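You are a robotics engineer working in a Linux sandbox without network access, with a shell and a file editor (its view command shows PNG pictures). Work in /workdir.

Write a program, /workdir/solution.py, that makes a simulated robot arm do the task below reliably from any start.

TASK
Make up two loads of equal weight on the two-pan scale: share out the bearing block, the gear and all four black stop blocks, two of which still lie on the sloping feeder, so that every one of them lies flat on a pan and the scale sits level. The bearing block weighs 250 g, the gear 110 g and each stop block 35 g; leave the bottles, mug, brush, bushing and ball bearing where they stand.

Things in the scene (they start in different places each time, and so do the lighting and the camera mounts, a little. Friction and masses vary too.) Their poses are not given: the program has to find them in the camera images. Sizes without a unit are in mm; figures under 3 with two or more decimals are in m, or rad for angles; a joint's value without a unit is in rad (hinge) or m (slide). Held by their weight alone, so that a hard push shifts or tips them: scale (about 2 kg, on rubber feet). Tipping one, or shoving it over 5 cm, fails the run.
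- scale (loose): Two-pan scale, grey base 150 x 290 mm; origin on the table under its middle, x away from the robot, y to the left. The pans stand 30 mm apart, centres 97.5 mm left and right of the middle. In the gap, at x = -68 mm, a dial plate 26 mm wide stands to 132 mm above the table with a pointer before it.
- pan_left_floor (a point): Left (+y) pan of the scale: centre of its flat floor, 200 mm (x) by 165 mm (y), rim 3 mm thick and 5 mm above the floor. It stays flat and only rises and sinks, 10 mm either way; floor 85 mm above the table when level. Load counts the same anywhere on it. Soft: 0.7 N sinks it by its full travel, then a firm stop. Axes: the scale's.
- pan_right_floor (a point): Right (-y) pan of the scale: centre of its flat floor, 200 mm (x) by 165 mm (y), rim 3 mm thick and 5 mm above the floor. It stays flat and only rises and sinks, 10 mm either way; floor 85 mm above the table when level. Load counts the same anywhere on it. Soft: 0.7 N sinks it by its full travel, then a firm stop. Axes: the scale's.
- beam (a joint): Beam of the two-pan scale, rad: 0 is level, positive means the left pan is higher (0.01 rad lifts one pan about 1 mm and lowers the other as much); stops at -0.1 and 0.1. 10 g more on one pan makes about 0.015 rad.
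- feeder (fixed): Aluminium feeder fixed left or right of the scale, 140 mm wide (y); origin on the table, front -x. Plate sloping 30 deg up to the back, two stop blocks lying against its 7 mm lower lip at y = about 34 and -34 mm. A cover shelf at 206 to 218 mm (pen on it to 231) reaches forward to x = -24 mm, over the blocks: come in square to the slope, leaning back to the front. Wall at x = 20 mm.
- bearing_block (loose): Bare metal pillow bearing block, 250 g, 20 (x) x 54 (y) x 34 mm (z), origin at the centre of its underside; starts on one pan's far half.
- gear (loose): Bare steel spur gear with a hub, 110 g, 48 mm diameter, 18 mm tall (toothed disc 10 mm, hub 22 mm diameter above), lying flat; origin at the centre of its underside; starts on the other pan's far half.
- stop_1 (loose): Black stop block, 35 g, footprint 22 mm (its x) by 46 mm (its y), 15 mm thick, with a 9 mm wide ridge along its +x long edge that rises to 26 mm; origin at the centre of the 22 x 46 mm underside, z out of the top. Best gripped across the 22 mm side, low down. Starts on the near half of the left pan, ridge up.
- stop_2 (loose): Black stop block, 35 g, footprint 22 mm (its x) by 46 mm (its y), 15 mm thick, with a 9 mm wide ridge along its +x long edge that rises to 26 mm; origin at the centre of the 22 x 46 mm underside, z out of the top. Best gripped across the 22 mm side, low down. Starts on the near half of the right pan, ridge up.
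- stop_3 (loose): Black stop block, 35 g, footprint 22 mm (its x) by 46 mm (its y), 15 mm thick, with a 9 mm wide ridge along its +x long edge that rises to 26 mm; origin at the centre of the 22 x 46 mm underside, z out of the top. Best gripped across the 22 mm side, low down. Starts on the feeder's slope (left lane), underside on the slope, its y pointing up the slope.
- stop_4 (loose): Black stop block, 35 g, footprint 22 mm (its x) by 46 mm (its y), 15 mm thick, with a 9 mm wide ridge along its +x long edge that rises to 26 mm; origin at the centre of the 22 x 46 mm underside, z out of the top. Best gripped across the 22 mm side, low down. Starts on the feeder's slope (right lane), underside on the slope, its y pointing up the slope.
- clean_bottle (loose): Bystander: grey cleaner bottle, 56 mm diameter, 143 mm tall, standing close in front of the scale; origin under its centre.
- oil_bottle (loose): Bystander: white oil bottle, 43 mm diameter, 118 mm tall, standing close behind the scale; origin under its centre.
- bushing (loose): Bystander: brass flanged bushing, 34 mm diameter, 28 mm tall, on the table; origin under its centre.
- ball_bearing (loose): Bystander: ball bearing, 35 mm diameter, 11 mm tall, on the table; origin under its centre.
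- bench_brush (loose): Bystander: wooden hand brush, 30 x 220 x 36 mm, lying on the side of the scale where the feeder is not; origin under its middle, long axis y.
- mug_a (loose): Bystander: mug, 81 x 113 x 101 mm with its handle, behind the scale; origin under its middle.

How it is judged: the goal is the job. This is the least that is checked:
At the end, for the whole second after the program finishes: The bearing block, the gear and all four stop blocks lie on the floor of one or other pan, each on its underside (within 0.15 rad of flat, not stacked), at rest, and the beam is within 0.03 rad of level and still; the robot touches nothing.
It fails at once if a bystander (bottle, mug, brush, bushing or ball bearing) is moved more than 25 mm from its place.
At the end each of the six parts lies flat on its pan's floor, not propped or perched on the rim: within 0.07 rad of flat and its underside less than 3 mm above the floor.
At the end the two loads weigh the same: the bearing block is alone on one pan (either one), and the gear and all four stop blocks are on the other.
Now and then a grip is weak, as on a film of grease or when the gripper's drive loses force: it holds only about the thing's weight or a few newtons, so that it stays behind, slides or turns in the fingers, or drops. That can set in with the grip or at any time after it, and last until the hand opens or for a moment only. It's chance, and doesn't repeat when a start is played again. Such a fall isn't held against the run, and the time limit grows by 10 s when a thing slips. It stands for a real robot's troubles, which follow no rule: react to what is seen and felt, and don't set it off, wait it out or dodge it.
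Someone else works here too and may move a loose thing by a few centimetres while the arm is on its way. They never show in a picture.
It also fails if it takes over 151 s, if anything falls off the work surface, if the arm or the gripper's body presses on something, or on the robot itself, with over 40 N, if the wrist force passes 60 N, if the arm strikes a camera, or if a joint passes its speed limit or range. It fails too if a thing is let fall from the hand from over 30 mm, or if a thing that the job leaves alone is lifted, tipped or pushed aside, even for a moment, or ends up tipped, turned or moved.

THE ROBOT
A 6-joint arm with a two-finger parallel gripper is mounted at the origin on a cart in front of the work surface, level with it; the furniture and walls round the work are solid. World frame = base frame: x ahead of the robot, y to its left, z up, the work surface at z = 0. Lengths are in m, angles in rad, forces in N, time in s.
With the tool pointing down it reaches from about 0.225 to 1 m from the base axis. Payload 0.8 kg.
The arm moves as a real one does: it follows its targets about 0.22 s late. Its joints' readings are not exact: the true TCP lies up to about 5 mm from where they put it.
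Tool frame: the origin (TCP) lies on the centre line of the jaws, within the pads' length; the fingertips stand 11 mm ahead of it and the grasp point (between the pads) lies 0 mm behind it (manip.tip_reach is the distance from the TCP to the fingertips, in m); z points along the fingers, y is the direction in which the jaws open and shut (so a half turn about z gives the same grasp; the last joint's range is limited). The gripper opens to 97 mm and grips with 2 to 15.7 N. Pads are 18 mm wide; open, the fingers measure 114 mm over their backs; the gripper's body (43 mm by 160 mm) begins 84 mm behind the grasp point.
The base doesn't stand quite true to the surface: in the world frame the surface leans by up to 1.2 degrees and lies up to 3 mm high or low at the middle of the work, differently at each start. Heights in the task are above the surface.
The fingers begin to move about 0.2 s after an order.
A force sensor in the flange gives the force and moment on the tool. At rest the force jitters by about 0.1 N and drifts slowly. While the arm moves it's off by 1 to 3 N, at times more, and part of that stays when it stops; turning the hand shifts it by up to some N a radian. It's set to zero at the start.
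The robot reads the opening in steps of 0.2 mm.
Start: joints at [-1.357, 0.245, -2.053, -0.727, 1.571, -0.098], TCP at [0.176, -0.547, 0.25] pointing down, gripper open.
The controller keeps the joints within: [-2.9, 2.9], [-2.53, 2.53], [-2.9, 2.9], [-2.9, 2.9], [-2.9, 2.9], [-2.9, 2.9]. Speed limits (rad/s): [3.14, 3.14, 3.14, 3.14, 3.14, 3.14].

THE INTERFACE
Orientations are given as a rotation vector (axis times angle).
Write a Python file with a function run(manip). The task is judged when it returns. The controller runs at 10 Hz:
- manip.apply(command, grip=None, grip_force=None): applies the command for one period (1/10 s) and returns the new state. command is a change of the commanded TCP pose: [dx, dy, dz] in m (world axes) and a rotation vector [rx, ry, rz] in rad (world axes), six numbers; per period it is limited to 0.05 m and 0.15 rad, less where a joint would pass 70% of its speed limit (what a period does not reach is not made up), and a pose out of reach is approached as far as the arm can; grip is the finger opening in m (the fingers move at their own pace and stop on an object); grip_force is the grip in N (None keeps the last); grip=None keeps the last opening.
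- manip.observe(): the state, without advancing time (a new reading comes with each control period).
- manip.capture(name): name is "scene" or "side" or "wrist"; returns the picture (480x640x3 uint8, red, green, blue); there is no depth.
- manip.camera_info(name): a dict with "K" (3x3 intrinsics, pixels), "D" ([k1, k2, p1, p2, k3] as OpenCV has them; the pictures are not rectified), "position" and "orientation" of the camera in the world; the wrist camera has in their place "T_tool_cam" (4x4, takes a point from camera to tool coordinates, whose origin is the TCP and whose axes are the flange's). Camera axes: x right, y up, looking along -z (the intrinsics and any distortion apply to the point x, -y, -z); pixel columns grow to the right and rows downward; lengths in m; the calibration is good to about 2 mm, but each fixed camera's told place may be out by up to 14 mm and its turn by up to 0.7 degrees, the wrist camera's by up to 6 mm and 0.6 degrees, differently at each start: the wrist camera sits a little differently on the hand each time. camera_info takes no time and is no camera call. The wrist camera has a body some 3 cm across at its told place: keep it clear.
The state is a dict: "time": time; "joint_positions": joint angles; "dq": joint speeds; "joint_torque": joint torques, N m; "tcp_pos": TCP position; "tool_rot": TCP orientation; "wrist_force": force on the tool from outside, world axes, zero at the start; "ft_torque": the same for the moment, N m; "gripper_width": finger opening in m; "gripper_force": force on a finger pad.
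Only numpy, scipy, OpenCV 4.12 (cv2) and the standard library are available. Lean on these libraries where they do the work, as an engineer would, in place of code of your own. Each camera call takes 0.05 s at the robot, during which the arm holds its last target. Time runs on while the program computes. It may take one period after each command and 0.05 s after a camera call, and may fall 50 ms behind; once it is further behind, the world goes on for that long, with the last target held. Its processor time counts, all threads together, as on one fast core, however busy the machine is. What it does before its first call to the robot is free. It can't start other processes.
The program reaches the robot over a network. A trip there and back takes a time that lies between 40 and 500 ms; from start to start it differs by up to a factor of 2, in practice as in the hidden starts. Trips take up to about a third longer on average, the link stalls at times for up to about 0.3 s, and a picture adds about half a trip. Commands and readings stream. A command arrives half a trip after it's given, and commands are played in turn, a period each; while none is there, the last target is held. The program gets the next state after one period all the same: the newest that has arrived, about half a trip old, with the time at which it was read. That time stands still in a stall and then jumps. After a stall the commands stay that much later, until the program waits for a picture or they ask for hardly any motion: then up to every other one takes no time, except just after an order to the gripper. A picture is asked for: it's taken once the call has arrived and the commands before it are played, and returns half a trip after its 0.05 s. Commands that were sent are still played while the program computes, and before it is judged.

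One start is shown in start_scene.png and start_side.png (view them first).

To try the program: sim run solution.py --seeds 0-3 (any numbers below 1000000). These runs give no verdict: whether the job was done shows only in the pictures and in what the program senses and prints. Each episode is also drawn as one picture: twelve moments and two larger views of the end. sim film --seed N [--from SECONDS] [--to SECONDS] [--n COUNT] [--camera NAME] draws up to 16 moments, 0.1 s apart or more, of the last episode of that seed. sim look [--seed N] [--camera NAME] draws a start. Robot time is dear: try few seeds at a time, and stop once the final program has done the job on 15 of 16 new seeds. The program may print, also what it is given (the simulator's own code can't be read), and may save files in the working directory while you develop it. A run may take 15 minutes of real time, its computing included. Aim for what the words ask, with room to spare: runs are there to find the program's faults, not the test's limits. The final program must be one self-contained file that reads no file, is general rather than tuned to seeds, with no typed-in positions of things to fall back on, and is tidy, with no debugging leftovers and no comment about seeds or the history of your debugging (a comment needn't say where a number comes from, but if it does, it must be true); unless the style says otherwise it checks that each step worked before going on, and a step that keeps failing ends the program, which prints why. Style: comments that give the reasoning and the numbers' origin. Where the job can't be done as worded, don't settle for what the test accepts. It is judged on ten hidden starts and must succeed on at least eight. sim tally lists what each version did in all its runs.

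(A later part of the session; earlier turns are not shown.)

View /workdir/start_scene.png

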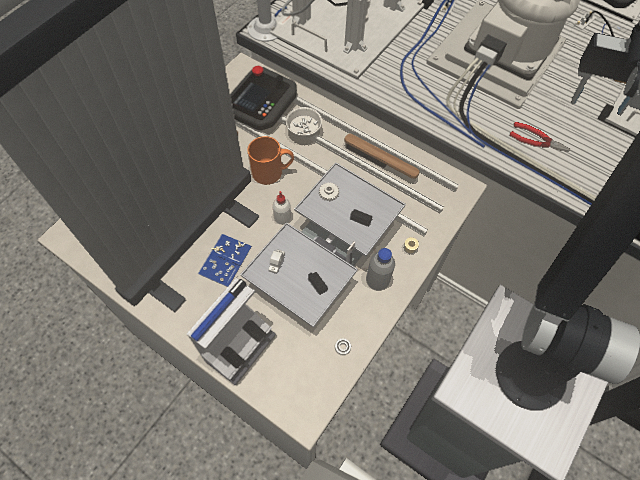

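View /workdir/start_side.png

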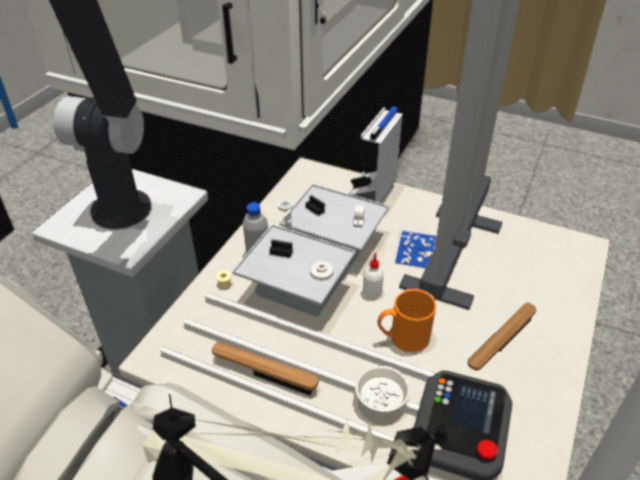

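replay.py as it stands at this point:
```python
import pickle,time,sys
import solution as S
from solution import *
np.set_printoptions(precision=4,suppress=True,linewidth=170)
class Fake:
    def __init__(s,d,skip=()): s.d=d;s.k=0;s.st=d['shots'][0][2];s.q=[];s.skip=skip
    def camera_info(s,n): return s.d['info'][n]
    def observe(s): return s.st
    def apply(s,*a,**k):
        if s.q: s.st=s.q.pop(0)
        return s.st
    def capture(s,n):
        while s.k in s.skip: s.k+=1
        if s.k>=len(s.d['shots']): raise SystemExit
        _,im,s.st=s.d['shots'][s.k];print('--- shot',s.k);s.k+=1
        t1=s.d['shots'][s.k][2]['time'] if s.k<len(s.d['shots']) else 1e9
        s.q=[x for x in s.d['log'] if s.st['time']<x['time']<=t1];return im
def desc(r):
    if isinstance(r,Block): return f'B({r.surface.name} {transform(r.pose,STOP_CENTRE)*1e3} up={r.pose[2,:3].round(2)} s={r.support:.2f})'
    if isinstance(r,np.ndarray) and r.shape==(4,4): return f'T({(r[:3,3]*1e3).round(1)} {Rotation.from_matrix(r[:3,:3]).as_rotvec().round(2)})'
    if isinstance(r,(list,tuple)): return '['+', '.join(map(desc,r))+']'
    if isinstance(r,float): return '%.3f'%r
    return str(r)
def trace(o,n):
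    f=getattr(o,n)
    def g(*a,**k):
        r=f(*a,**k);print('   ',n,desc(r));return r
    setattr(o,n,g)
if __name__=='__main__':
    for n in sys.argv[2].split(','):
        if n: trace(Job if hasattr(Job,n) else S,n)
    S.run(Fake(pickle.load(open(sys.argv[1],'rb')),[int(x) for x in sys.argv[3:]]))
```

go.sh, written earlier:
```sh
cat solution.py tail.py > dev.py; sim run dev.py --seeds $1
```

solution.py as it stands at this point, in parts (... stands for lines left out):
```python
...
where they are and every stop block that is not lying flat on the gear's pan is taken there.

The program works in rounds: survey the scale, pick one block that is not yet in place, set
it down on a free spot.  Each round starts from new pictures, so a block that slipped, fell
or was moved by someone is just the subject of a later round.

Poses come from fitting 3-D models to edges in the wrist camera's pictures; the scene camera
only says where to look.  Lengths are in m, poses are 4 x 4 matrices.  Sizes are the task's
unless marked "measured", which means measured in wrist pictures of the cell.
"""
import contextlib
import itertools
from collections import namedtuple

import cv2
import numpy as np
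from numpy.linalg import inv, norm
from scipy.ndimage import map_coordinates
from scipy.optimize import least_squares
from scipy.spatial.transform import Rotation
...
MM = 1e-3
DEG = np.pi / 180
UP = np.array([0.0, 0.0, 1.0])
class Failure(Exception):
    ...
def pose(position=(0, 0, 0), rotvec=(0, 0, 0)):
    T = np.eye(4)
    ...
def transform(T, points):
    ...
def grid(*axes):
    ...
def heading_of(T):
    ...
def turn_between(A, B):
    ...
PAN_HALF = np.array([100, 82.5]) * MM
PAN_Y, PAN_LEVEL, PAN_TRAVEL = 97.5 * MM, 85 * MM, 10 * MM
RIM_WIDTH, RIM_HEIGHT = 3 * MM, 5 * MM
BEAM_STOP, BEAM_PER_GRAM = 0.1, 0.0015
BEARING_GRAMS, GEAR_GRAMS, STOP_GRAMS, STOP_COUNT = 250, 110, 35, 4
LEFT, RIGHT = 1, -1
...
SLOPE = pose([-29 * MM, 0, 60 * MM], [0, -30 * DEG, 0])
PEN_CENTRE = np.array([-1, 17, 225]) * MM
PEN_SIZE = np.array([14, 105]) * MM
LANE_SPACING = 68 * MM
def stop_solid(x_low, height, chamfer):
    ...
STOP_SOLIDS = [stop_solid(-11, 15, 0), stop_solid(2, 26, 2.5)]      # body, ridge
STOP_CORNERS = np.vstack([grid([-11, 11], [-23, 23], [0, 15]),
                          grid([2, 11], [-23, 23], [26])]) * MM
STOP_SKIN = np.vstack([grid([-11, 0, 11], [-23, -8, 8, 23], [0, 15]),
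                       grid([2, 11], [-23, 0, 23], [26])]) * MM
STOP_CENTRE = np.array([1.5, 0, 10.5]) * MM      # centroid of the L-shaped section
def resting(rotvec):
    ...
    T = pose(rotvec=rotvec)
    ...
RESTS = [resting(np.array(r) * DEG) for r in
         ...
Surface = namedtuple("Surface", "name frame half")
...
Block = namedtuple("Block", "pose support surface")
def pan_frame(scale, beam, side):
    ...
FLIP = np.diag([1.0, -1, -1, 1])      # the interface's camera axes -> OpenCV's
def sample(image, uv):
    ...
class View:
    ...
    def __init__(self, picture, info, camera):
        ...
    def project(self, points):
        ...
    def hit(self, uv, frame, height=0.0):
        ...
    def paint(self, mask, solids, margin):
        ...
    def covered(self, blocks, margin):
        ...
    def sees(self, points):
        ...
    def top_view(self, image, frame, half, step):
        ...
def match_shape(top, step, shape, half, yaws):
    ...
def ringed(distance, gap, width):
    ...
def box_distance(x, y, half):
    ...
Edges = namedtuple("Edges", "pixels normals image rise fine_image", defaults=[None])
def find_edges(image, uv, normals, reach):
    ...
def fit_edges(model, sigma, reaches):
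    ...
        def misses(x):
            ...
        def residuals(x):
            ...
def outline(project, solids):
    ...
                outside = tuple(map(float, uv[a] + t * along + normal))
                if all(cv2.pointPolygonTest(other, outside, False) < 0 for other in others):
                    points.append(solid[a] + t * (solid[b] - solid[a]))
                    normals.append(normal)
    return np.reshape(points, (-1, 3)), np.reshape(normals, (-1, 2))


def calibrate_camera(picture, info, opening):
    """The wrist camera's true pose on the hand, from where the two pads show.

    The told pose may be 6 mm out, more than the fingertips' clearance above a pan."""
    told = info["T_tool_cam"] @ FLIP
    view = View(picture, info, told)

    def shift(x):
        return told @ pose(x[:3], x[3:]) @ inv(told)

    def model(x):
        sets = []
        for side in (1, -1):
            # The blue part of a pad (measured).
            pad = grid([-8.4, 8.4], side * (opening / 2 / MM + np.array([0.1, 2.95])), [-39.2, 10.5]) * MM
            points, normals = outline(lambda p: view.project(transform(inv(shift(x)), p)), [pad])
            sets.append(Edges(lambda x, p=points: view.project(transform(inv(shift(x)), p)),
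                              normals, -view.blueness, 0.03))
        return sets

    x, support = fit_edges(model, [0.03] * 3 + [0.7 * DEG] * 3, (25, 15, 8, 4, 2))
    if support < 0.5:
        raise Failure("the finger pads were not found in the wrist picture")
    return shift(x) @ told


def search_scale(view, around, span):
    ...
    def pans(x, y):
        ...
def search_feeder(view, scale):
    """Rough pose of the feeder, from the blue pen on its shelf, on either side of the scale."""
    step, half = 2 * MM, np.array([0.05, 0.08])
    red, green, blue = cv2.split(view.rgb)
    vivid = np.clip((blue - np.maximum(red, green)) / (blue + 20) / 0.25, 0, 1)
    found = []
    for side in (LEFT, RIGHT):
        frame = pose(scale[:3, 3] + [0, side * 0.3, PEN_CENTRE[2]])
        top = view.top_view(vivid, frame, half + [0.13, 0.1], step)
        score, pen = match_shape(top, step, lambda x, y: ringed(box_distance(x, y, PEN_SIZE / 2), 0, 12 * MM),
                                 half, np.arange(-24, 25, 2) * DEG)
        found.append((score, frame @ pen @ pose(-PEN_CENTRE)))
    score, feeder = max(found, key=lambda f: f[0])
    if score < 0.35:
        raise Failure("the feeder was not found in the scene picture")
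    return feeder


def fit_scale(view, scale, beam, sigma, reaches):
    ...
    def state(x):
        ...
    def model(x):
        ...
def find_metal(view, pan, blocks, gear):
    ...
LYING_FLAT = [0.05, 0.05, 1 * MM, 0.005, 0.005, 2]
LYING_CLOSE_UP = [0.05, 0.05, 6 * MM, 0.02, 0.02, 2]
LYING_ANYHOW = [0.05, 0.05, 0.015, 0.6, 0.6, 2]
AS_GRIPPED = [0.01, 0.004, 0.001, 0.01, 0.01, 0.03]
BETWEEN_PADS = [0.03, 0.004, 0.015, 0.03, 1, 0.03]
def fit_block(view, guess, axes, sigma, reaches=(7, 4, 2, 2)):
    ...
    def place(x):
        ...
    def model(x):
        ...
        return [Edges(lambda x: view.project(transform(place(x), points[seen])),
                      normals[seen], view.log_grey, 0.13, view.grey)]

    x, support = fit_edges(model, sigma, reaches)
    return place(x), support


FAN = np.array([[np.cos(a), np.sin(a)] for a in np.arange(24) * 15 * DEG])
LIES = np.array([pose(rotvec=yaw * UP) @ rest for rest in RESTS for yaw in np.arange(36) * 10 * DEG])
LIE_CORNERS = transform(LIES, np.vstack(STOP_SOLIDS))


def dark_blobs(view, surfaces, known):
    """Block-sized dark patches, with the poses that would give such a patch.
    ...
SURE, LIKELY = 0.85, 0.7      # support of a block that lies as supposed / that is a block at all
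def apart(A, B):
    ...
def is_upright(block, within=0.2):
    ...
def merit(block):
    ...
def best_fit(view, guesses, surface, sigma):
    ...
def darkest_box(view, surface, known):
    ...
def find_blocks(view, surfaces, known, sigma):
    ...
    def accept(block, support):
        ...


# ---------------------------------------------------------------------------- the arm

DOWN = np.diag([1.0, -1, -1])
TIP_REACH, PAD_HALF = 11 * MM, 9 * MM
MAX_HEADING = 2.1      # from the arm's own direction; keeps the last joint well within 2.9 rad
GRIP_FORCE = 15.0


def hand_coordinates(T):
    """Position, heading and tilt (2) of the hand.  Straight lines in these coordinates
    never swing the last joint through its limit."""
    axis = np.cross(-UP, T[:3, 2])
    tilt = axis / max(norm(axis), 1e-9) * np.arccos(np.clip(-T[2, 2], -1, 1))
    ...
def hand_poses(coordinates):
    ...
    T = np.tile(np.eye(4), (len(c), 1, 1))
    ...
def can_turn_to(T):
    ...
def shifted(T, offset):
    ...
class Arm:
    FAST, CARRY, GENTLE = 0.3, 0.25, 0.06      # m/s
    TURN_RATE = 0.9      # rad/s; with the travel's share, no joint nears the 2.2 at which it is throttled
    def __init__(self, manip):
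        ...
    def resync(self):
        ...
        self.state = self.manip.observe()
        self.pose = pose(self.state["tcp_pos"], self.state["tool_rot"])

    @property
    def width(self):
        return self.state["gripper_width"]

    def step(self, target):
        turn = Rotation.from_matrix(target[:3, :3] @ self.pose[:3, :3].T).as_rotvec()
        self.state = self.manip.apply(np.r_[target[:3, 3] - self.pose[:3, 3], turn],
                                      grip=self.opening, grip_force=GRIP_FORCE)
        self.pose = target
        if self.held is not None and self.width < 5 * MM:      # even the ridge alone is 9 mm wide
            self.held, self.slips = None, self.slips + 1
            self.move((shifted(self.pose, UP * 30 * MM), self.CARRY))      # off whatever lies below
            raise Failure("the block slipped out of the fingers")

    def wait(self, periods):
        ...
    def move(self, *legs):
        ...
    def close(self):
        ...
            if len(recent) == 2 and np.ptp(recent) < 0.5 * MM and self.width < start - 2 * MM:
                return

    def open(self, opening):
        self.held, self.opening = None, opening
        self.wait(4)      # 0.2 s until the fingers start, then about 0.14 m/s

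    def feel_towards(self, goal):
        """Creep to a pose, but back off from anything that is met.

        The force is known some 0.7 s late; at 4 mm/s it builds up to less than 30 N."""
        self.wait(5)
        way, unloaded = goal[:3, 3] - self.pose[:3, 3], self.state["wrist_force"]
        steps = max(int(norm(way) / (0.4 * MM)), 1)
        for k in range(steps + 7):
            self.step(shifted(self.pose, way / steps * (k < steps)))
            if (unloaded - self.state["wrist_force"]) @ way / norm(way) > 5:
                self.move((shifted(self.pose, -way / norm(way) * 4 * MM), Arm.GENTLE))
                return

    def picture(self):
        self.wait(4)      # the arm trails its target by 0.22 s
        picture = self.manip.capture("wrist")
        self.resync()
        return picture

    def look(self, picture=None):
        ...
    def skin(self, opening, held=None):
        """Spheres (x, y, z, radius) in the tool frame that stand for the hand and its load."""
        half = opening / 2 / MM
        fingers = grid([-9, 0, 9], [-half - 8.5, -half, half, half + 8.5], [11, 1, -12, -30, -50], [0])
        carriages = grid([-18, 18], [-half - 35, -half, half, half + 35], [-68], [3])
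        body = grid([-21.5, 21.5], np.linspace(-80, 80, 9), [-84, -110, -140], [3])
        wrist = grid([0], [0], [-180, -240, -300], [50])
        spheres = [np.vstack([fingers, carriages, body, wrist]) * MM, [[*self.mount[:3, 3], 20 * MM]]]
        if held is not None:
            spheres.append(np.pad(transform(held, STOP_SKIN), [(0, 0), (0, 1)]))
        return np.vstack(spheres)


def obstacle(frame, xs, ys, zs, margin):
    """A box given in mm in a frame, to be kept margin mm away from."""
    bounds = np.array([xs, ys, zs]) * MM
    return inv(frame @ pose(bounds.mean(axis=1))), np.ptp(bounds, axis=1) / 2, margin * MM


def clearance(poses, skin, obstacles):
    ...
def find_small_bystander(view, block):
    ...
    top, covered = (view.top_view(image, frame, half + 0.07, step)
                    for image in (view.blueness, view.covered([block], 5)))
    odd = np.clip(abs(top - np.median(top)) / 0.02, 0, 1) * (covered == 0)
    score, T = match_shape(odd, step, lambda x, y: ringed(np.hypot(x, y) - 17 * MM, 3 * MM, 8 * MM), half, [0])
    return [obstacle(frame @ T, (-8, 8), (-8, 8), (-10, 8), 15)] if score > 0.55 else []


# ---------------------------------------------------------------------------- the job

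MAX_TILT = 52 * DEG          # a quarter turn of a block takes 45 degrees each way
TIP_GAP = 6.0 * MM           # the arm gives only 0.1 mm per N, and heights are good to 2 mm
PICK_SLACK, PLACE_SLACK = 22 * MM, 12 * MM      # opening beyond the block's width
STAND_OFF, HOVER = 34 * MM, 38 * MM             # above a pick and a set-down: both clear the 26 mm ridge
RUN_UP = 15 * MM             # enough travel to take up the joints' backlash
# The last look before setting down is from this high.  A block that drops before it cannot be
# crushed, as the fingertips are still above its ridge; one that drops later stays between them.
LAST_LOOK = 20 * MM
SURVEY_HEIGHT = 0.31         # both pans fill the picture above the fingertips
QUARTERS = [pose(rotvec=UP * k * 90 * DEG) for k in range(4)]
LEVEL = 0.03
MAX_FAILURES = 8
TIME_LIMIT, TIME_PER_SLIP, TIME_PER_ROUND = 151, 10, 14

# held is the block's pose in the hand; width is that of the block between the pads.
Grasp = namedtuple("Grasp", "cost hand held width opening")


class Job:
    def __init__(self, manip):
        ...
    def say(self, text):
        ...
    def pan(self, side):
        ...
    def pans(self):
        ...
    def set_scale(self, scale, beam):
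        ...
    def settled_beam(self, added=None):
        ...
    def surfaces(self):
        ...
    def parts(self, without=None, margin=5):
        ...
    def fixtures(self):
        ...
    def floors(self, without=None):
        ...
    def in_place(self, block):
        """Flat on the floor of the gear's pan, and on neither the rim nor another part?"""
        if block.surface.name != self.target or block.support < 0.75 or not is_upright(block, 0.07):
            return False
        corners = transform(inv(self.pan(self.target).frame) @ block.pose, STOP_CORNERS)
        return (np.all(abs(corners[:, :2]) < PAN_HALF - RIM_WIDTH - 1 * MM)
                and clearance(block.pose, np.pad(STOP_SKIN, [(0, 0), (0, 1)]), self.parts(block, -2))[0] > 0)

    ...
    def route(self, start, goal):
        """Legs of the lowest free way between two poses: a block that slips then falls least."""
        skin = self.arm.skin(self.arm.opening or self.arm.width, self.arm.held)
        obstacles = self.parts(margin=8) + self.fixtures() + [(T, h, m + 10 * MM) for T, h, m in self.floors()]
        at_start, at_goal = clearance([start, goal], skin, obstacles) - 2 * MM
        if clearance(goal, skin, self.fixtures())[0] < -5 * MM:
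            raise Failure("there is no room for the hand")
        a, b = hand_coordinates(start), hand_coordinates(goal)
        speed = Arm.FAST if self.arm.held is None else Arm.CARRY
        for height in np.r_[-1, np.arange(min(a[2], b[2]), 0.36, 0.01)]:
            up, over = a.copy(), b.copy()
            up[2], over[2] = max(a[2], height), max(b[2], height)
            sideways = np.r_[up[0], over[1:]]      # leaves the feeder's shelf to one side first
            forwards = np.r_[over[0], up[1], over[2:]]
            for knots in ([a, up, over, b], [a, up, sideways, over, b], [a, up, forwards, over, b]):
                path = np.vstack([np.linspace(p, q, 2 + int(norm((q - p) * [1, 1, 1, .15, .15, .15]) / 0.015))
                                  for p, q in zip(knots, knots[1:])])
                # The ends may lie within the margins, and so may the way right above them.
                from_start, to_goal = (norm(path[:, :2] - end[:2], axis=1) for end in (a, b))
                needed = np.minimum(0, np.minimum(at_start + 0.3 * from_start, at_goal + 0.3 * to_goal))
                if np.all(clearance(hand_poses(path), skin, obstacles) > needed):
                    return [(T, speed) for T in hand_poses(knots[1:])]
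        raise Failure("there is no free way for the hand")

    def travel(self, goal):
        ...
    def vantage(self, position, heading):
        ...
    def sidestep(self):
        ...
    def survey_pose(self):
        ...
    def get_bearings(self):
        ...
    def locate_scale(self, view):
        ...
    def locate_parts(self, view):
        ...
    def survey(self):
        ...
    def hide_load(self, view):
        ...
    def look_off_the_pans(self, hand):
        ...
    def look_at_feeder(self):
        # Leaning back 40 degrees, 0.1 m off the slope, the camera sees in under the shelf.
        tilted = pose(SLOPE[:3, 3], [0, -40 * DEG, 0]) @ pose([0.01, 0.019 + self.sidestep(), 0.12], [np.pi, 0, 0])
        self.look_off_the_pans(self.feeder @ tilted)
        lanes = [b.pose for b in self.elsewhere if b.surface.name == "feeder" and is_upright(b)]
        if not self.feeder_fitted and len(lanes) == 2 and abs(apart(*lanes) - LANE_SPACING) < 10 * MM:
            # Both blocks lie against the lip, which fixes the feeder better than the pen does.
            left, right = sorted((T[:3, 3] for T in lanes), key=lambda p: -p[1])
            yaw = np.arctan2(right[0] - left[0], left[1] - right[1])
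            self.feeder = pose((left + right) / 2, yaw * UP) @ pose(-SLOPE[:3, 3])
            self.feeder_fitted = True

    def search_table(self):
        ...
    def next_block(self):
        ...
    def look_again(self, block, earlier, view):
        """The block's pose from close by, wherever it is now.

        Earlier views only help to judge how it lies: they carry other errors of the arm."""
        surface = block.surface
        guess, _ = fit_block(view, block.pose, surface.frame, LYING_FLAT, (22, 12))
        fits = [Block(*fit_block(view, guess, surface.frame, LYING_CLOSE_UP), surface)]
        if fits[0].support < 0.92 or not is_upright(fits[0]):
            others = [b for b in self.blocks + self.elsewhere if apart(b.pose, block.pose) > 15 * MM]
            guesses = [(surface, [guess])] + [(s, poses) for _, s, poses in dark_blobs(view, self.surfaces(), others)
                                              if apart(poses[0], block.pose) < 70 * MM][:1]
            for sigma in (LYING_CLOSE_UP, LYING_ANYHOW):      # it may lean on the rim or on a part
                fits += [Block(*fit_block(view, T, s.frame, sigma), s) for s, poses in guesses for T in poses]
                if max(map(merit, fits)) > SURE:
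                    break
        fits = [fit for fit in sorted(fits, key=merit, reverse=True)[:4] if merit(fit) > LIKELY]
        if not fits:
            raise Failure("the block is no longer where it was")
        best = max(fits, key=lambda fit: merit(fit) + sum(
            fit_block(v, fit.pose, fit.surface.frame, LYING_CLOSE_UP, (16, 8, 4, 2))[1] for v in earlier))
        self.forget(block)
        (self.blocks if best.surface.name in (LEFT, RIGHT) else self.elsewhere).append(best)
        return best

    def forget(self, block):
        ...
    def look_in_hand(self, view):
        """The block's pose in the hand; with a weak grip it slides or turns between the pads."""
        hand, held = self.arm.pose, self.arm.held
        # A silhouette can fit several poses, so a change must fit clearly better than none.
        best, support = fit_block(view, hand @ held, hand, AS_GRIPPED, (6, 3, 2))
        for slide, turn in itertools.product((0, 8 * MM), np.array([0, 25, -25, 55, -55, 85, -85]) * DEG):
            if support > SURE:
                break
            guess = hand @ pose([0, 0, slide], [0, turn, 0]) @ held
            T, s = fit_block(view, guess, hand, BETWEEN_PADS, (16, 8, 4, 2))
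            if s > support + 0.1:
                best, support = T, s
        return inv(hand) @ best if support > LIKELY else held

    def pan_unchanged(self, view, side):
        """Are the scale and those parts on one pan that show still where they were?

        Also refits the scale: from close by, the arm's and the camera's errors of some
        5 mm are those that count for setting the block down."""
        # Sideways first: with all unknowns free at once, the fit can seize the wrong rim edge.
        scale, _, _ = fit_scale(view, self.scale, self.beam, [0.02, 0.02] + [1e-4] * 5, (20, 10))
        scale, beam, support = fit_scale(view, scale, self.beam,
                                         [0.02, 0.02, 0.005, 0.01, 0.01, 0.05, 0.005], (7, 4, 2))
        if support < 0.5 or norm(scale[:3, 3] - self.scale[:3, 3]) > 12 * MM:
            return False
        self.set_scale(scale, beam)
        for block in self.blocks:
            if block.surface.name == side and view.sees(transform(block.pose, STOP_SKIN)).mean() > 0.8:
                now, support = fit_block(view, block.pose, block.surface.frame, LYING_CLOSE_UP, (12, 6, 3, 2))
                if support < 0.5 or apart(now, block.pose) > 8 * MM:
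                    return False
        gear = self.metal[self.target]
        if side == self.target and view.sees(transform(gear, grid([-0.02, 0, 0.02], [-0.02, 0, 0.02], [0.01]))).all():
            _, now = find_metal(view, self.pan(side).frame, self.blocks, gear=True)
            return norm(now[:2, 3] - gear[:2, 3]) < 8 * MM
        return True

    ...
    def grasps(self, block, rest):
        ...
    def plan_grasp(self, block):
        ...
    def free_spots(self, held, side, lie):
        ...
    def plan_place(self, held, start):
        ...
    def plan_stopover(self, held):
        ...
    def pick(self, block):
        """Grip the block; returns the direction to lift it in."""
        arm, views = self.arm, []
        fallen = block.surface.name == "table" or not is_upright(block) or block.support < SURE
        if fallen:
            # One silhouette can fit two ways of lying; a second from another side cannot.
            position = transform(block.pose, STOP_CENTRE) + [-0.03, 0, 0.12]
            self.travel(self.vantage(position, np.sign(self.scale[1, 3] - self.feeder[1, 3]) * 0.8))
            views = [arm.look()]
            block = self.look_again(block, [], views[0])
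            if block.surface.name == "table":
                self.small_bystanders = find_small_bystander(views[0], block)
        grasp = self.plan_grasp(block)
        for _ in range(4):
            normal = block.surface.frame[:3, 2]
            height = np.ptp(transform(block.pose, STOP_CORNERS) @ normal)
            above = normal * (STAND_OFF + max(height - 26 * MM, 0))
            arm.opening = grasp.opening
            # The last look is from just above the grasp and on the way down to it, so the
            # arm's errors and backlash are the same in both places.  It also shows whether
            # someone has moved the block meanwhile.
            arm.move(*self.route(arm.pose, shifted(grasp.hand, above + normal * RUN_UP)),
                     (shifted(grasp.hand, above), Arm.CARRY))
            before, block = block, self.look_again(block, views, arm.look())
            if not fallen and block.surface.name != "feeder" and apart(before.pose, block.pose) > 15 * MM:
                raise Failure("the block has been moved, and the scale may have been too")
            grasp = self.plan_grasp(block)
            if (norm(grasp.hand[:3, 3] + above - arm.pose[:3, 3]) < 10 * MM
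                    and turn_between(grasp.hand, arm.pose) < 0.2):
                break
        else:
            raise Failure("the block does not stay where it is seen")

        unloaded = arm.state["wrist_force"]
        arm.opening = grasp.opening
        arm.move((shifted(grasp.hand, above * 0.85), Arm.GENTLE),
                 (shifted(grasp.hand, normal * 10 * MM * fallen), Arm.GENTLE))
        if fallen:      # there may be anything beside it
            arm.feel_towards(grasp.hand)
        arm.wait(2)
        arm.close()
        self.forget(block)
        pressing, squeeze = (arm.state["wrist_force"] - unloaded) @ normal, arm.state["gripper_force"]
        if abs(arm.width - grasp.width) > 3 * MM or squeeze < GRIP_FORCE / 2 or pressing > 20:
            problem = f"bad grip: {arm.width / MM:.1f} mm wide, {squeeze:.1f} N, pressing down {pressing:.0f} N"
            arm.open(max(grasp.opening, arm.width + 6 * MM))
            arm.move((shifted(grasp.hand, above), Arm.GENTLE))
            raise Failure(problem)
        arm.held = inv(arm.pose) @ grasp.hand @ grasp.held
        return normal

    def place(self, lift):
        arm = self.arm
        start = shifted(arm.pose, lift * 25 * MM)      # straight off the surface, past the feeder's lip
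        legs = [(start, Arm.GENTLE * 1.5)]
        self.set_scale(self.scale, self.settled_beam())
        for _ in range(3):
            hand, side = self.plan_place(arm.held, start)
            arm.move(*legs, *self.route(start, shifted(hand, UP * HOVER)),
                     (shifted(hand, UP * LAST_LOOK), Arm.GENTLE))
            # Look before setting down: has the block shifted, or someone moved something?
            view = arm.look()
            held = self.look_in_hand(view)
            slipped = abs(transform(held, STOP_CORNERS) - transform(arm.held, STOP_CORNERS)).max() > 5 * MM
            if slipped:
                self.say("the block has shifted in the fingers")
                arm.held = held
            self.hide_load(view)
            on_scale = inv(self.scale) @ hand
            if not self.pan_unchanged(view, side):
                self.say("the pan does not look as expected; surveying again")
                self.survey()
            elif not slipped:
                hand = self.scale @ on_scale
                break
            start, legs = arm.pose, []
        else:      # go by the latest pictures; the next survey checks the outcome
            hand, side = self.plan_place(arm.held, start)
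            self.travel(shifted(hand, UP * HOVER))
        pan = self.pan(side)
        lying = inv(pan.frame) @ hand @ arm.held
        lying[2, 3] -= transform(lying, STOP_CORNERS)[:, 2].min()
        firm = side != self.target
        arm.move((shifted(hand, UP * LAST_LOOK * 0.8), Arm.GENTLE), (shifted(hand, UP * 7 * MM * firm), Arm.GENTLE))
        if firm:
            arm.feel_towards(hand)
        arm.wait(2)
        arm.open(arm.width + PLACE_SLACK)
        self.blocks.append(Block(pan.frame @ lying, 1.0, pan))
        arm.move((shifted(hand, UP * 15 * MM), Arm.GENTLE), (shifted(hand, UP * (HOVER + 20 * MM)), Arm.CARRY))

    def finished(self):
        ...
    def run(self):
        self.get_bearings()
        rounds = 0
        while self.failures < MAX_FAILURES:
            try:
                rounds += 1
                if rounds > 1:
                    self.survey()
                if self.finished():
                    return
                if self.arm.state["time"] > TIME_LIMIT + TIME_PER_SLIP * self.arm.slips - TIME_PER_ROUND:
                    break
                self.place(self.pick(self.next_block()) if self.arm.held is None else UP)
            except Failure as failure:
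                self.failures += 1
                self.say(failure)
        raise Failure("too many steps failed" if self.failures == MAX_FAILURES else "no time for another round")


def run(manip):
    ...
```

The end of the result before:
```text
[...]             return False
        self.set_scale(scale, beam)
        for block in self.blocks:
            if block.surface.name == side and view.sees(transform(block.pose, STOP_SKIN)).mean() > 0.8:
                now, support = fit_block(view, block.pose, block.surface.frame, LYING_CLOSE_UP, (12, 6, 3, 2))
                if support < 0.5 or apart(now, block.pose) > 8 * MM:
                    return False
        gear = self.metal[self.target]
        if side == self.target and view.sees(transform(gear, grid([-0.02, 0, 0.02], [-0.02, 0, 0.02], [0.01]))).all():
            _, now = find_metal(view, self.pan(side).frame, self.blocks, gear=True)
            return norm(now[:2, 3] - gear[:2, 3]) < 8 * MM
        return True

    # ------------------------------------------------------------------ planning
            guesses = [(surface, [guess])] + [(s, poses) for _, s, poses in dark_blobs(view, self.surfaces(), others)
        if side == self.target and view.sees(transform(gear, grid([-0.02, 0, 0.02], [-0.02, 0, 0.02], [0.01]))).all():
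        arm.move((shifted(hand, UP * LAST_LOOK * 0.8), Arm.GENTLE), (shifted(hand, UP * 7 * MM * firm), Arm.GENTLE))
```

```bash
cd /workdir; python3 - <<'E'
exec(open('ed.py').read())
rep('''only says where to look.  Lengths are in m, poses are 4 x 4 matrices.  Sizes are the task's
unless marked "measured", which means measured in wrist pictures of the cell.
''','''only says where to look.  Lengths are in m and poses are 4 x 4 matrices.  The things' sizes
are the task's, or where marked "measured" were taken from wrist pictures of the cell;
envelopes and margins are generous estimates.
''')
rep('''        skin = self.arm.skin(self.arm.opening or self.arm.width, self.arm.held)
''','''        opening, held = self.arm.opening or self.arm.width, self.arm.held
        skin = self.arm.skin(opening, held)
        if held is not None:      # a block that slides is caught by its ridge, about 10 mm lower
            skin = np.vstack([skin, transform_skin(pose([0, 0, 10 * MM]) @ held)])
''')
rep("speed = Arm.FAST if self.arm.held is None else","speed = Arm.FAST if held is None else")
rep("spheres.append(np.pad(transform(held, STOP_SKIN), [(0, 0), (0, 1)]))","spheres.append(transform_skin(held))")
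rep("clearance(block.pose, np.pad(STOP_SKIN, [(0, 0), (0, 1)]), self.parts(block, -2))","clearance(np.eye(4), transform_skin(block.pose), self.parts(block, -2))")
s=s.replace("transform_skin","block_skin")
rep("def obstacle(",'''def block_skin(T):
    """A stop block at a pose, as spheres of no radius."""
    return np.c_[transform(T, STOP_SKIN), np.zeros(len(STOP_SKIN))]


def obstacle(''')
rep('''        hand, held = self.arm.pose, self.arm.held
''','''        hand, held = self.arm.pose, self.arm.held
        if self.arm.width < 14 * MM:      # only the ridge is left between the pads
            ridge_foot = transform(held, np.array([6.5, 0, 15]) * MM)
            held = pose([0, -ridge_foot[1], max(TIP_REACH - ridge_foot[2], 0)]) @ held
''')
between("        pressing, squeeze = ","        for _ in range(3):\n            hand, side",'''        pressing = (arm.state["wrist_force"] - unloaded) @ normal
        if abs(arm.width - grasp.width) > 3 * MM or pressing > 20:
            self.abandon_grip(normal, f"bad grip: {arm.width / MM:.1f} mm wide, pressing down {pressing:.0f} N")
        arm.held = inv(arm.pose) @ grasp.hand @ grasp.held
        return normal

    def abandon_grip(self, normal, why):
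        """Let go of a block that still lies on its surface, back off, and fail the step."""
        arm = self.arm
        arm.open(min(arm.width + PLACE_SLACK, 0.09))
        arm.move((shifted(arm.pose, normal * STAND_OFF), Arm.GENTLE))
        raise Failure(why)

    def carry(self, lift):
        """Bring the held block to just above a free spot; returns the set-down (hand pose, side).

        lift is the normal of the surface that the block lies on, or None if it is in the air."""
        arm = self.arm
        start, legs = arm.pose, []
        if lift is not None:      # straight off the surface first, which clears the feeder's lip
            start = shifted(start, lift * 25 * MM)
            legs = [(start, Arm.GENTLE * 1.5)]
        self.set_scale(self.scale, self.settled_beam())
''')
between("            arm.move(*legs, *self.route(start","            # Look before setting",'''            way = self.route(start, shifted(hand, UP * HOVER))
            if legs and arm.squeeze() < GRIP_FORCE / 3:
                self.abandon_grip(lift, "the grip is too weak to lift with")
            arm.move(*legs, *way, (shifted(hand, UP * LAST_LOOK), Arm.GENTLE))
''')
between("                hand = self.scale @ on_scale\n","        lying = inv(pan.frame)",'''                return self.scale @ on_scale, side
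            start, legs = arm.pose, []
        # Still changing: go by the latest pictures; the next survey checks the outcome.
        hand, side = self.plan_place(arm.held, start)
        self.travel(shifted(hand, UP * HOVER))
        return hand, side

    def set_down(self, hand, side):
        arm, pan = self.arm, self.pan(side)
''')
rep('''        firm = side != self.target
        arm.move((shifted(hand, UP * LAST_LOOK * 0.8), Arm.GENTLE), (shifted(hand, UP * 7 * MM * firm), Arm.GENTLE))
        if firm:
            arm.feel_towards(hand)
        arm.wait(2)
''','''        # The bearing block's pan is on its stop and does not yield.
        arm.lower(hand, UP * LAST_LOOK, by_feel=side != self.target)
''')
rep('''        arm.move((shifted(grasp.hand, above * 0.85), Arm.GENTLE),
                 (shifted(grasp.hand, normal * 10 * MM * fallen), Arm.GENTLE))
        if fallen:      # there may be anything beside it
            arm.feel_towards(grasp.hand)
        arm.wait(2)
''','''        arm.lower(grasp.hand, above, by_feel=fallen)      # anything may lie beside a fallen block
''')
between("    def feel_towards(self","    def picture(self",'''    def lower(self, goal, above, by_feel):
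        """From about `above` over a pose, line up and go straight down to it.

        By feel, the last 9 mm are crept and the hand backs off from anything that it meets:
        the force is known some 0.7 s late, and at 4 mm/s builds up to about 30 N meanwhile."""
        up, creep = above / norm(above), 0.4 * MM
        steps = 22 if by_feel else 0
        self.move((shifted(goal, above * 0.85), self.GENTLE), (shifted(goal, up * creep * steps), self.GENTLE))
        if by_feel:
            self.wait(5)
            unloaded = self.state["wrist_force"]
            for k in range(steps + 7):
                self.step(shifted(goal, up * creep * max(steps - 1 - k, 0)))
                if (self.state["wrist_force"] - unloaded) @ up > 5:
                    self.move((shifted(self.pose, up * 4 * MM), self.GENTLE))
                    break
        self.wait(2)

''')
rep('''    def step(self, target):''','''    def squeeze(self):
        """The newest reading of the force on a pad."""
        return self.manip.observe()["gripper_force"]

    def step(self, target):''')
rep('''                self.place(self.pick(self.next_block()) if self.arm.held is None else UP)
''','''                lift = self.pick(self.next_block()) if self.arm.held is None else None
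                self.set_down(*self.carry(lift))
''')
rep("0.1 m off the slope","0.12 m off the slope")
rep('''            guesses = [(surface, [guess])] + [(s, poses) for _, s, poses in dark_blobs(view, self.surfaces(), others)
                                              if apart(poses[0], block.pose) < 70 * MM][:1]
''','''            nearby = [(s, poses) for _, s, poses in dark_blobs(view, self.surfaces(), others)
                      if apart(poses[0], block.pose) < 70 * MM]
            guesses = [(surface, [guess])] + nearby[:1]
''')
rep('''        if side == self.target and view.sees(transform(gear, grid([-0.02, 0, 0.02], [-0.02, 0, 0.02], [0.01]))).all():
''','''        gear_top = transform(gear, grid([-20, 0, 20], [-20, 0, 20], [10]) * MM)
        if side == self.target and view.sees(gear_top).all():
''')
rep("        frame = pose(scale[:3, 3] + [0, side * 0.3, PEN_CENTRE[2]])\n","        # The search spans 0.2 to 0.4 m from the scale's middle; the pans end at 0.18 m.\n        frame = pose(scale[:3, 3] + [0, side * 0.3, PEN_CENTRE[2]])\n")
rep("GRIP_FORCE = 15.0\n","GRIP_FORCE = 15.0      # nearly all that the gripper has; the blocks are solid metal\n".replace("; the blocks are solid metal",": the parts are rigid"))
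rep("LEVEL = 0.03\nMAX_FAILURES = 8\nTIME_LIMIT, TIME_PER_SLIP, TIME_PER_ROUND = 151, 10, 14\n","LEVEL = 0.03                 # the task's limit on the beam's angle\nMAX_FAILURES = 8\nTIME_LIMIT, TIME_PER_SLIP = 151, 10\nTIME_PER_ROUND = 14          # about what a round without mishap takes\n")
rep("FAN = np.array(","# Directions in the picture, and every way of lying at every 10 degrees of yaw.\nFAN = np.array(")
rep("# ---------------------------------------------------------------------------- the job\n","# ---------------------------------------------------------------------------- the job\n")
rep("def calibrate_camera(","# ---------------------------------------------------------------------------- finding things\n\ndef calibrate_camera(")
save()
E
python3 -m pyflakes solution.py; awk 'length>116' solution.py; python3 replay.py d/r205933.pkl look_in_hand | grep -v "^---" | head -8; sh go.sh 25-27
```

```text
   4.5 s  the gear is on the right pan
   4.5 s  1 of 4 stop blocks in place, beam at -0.102 rad
    look_in_hand T([ 5.2  7.  26.5] [ 2.21 -2.21 -0.  ])
  11.7 s  the block has shifted in the fingers
    look_in_hand T([ 5.2  7.  26.6] [ 2.21 -2.21 -0.  ])
  17.9 s  2 of 4 stop blocks in place, beam at -0.101 rad
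  28.1 s  the block slipped out of the fingers
  30.4 s  2 of 4 stop blocks in place, beam at -0.101 rad
seed 25: ran (48.76 s, 3.26 s of it while the program computed)
  peaks (forces smoothed over 0.04 s; joint_speed as a share of its limit): {'wrist_N': 4.8, 'joint_speed': 0.45}
  printed:
       4.2 s  the gear is on the right pan
       4.2 s  1 of 4 stop blocks in place, beam at -0.100 rad
      15.2 s  2 of 4 stop blocks in place, beam at -0.095 rad
      30.2 s  3 of 4 stop blocks in place, beam at -0.047 rad
      45.3 s  4 of 4 stop blocks in place, beam at +0.005 rad
      47.0 s  done
    d/r228689.pkl
seed 26: ran (53.28 s, 3.96 s of it while the program computed)
  peaks (forces smoothed over 0.04 s; joint_speed as a share of its limit): {'wrist_N': 4.2, 'joint_speed': 0.47}
  printed:
       4.8 s  the gear is on the left pan
       4.8 s  1 of 4 stop blocks in place, beam at +0.095 rad
      17.1 s  2 of 4 stop blocks in place, beam at +0.096 rad
      32.8 s  3 of 4 stop blocks in place, beam at +0.045 rad
      49.0 s  4 of 4 stop blocks in place, beam at -0.005 rad
      51.2 s  done
    d/r213104.pkl
seed 27: ran (51.68 s, 3.69 s of it while the program computed)
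  peaks (forces smoothed over 0.04 s; joint_speed as a share of its limit): {'wrist_N': 5.82, 'joint_speed': 0.41}
  printed:
       4.5 s  the gear is on the right pan
       4.5 s  1 of 4 stop blocks in place, beam at -0.090 rad
      16.2 s  2 of 4 stop blocks in place, beam at -0.094 rad
      32.2 s  3 of 4 stop blocks in place, beam at -0.050 rad
      47.9 s  4 of 4 stop blocks in place, beam at -0.001 rad
      49.8 s  done
    d/r222158.pkl
3 run
```

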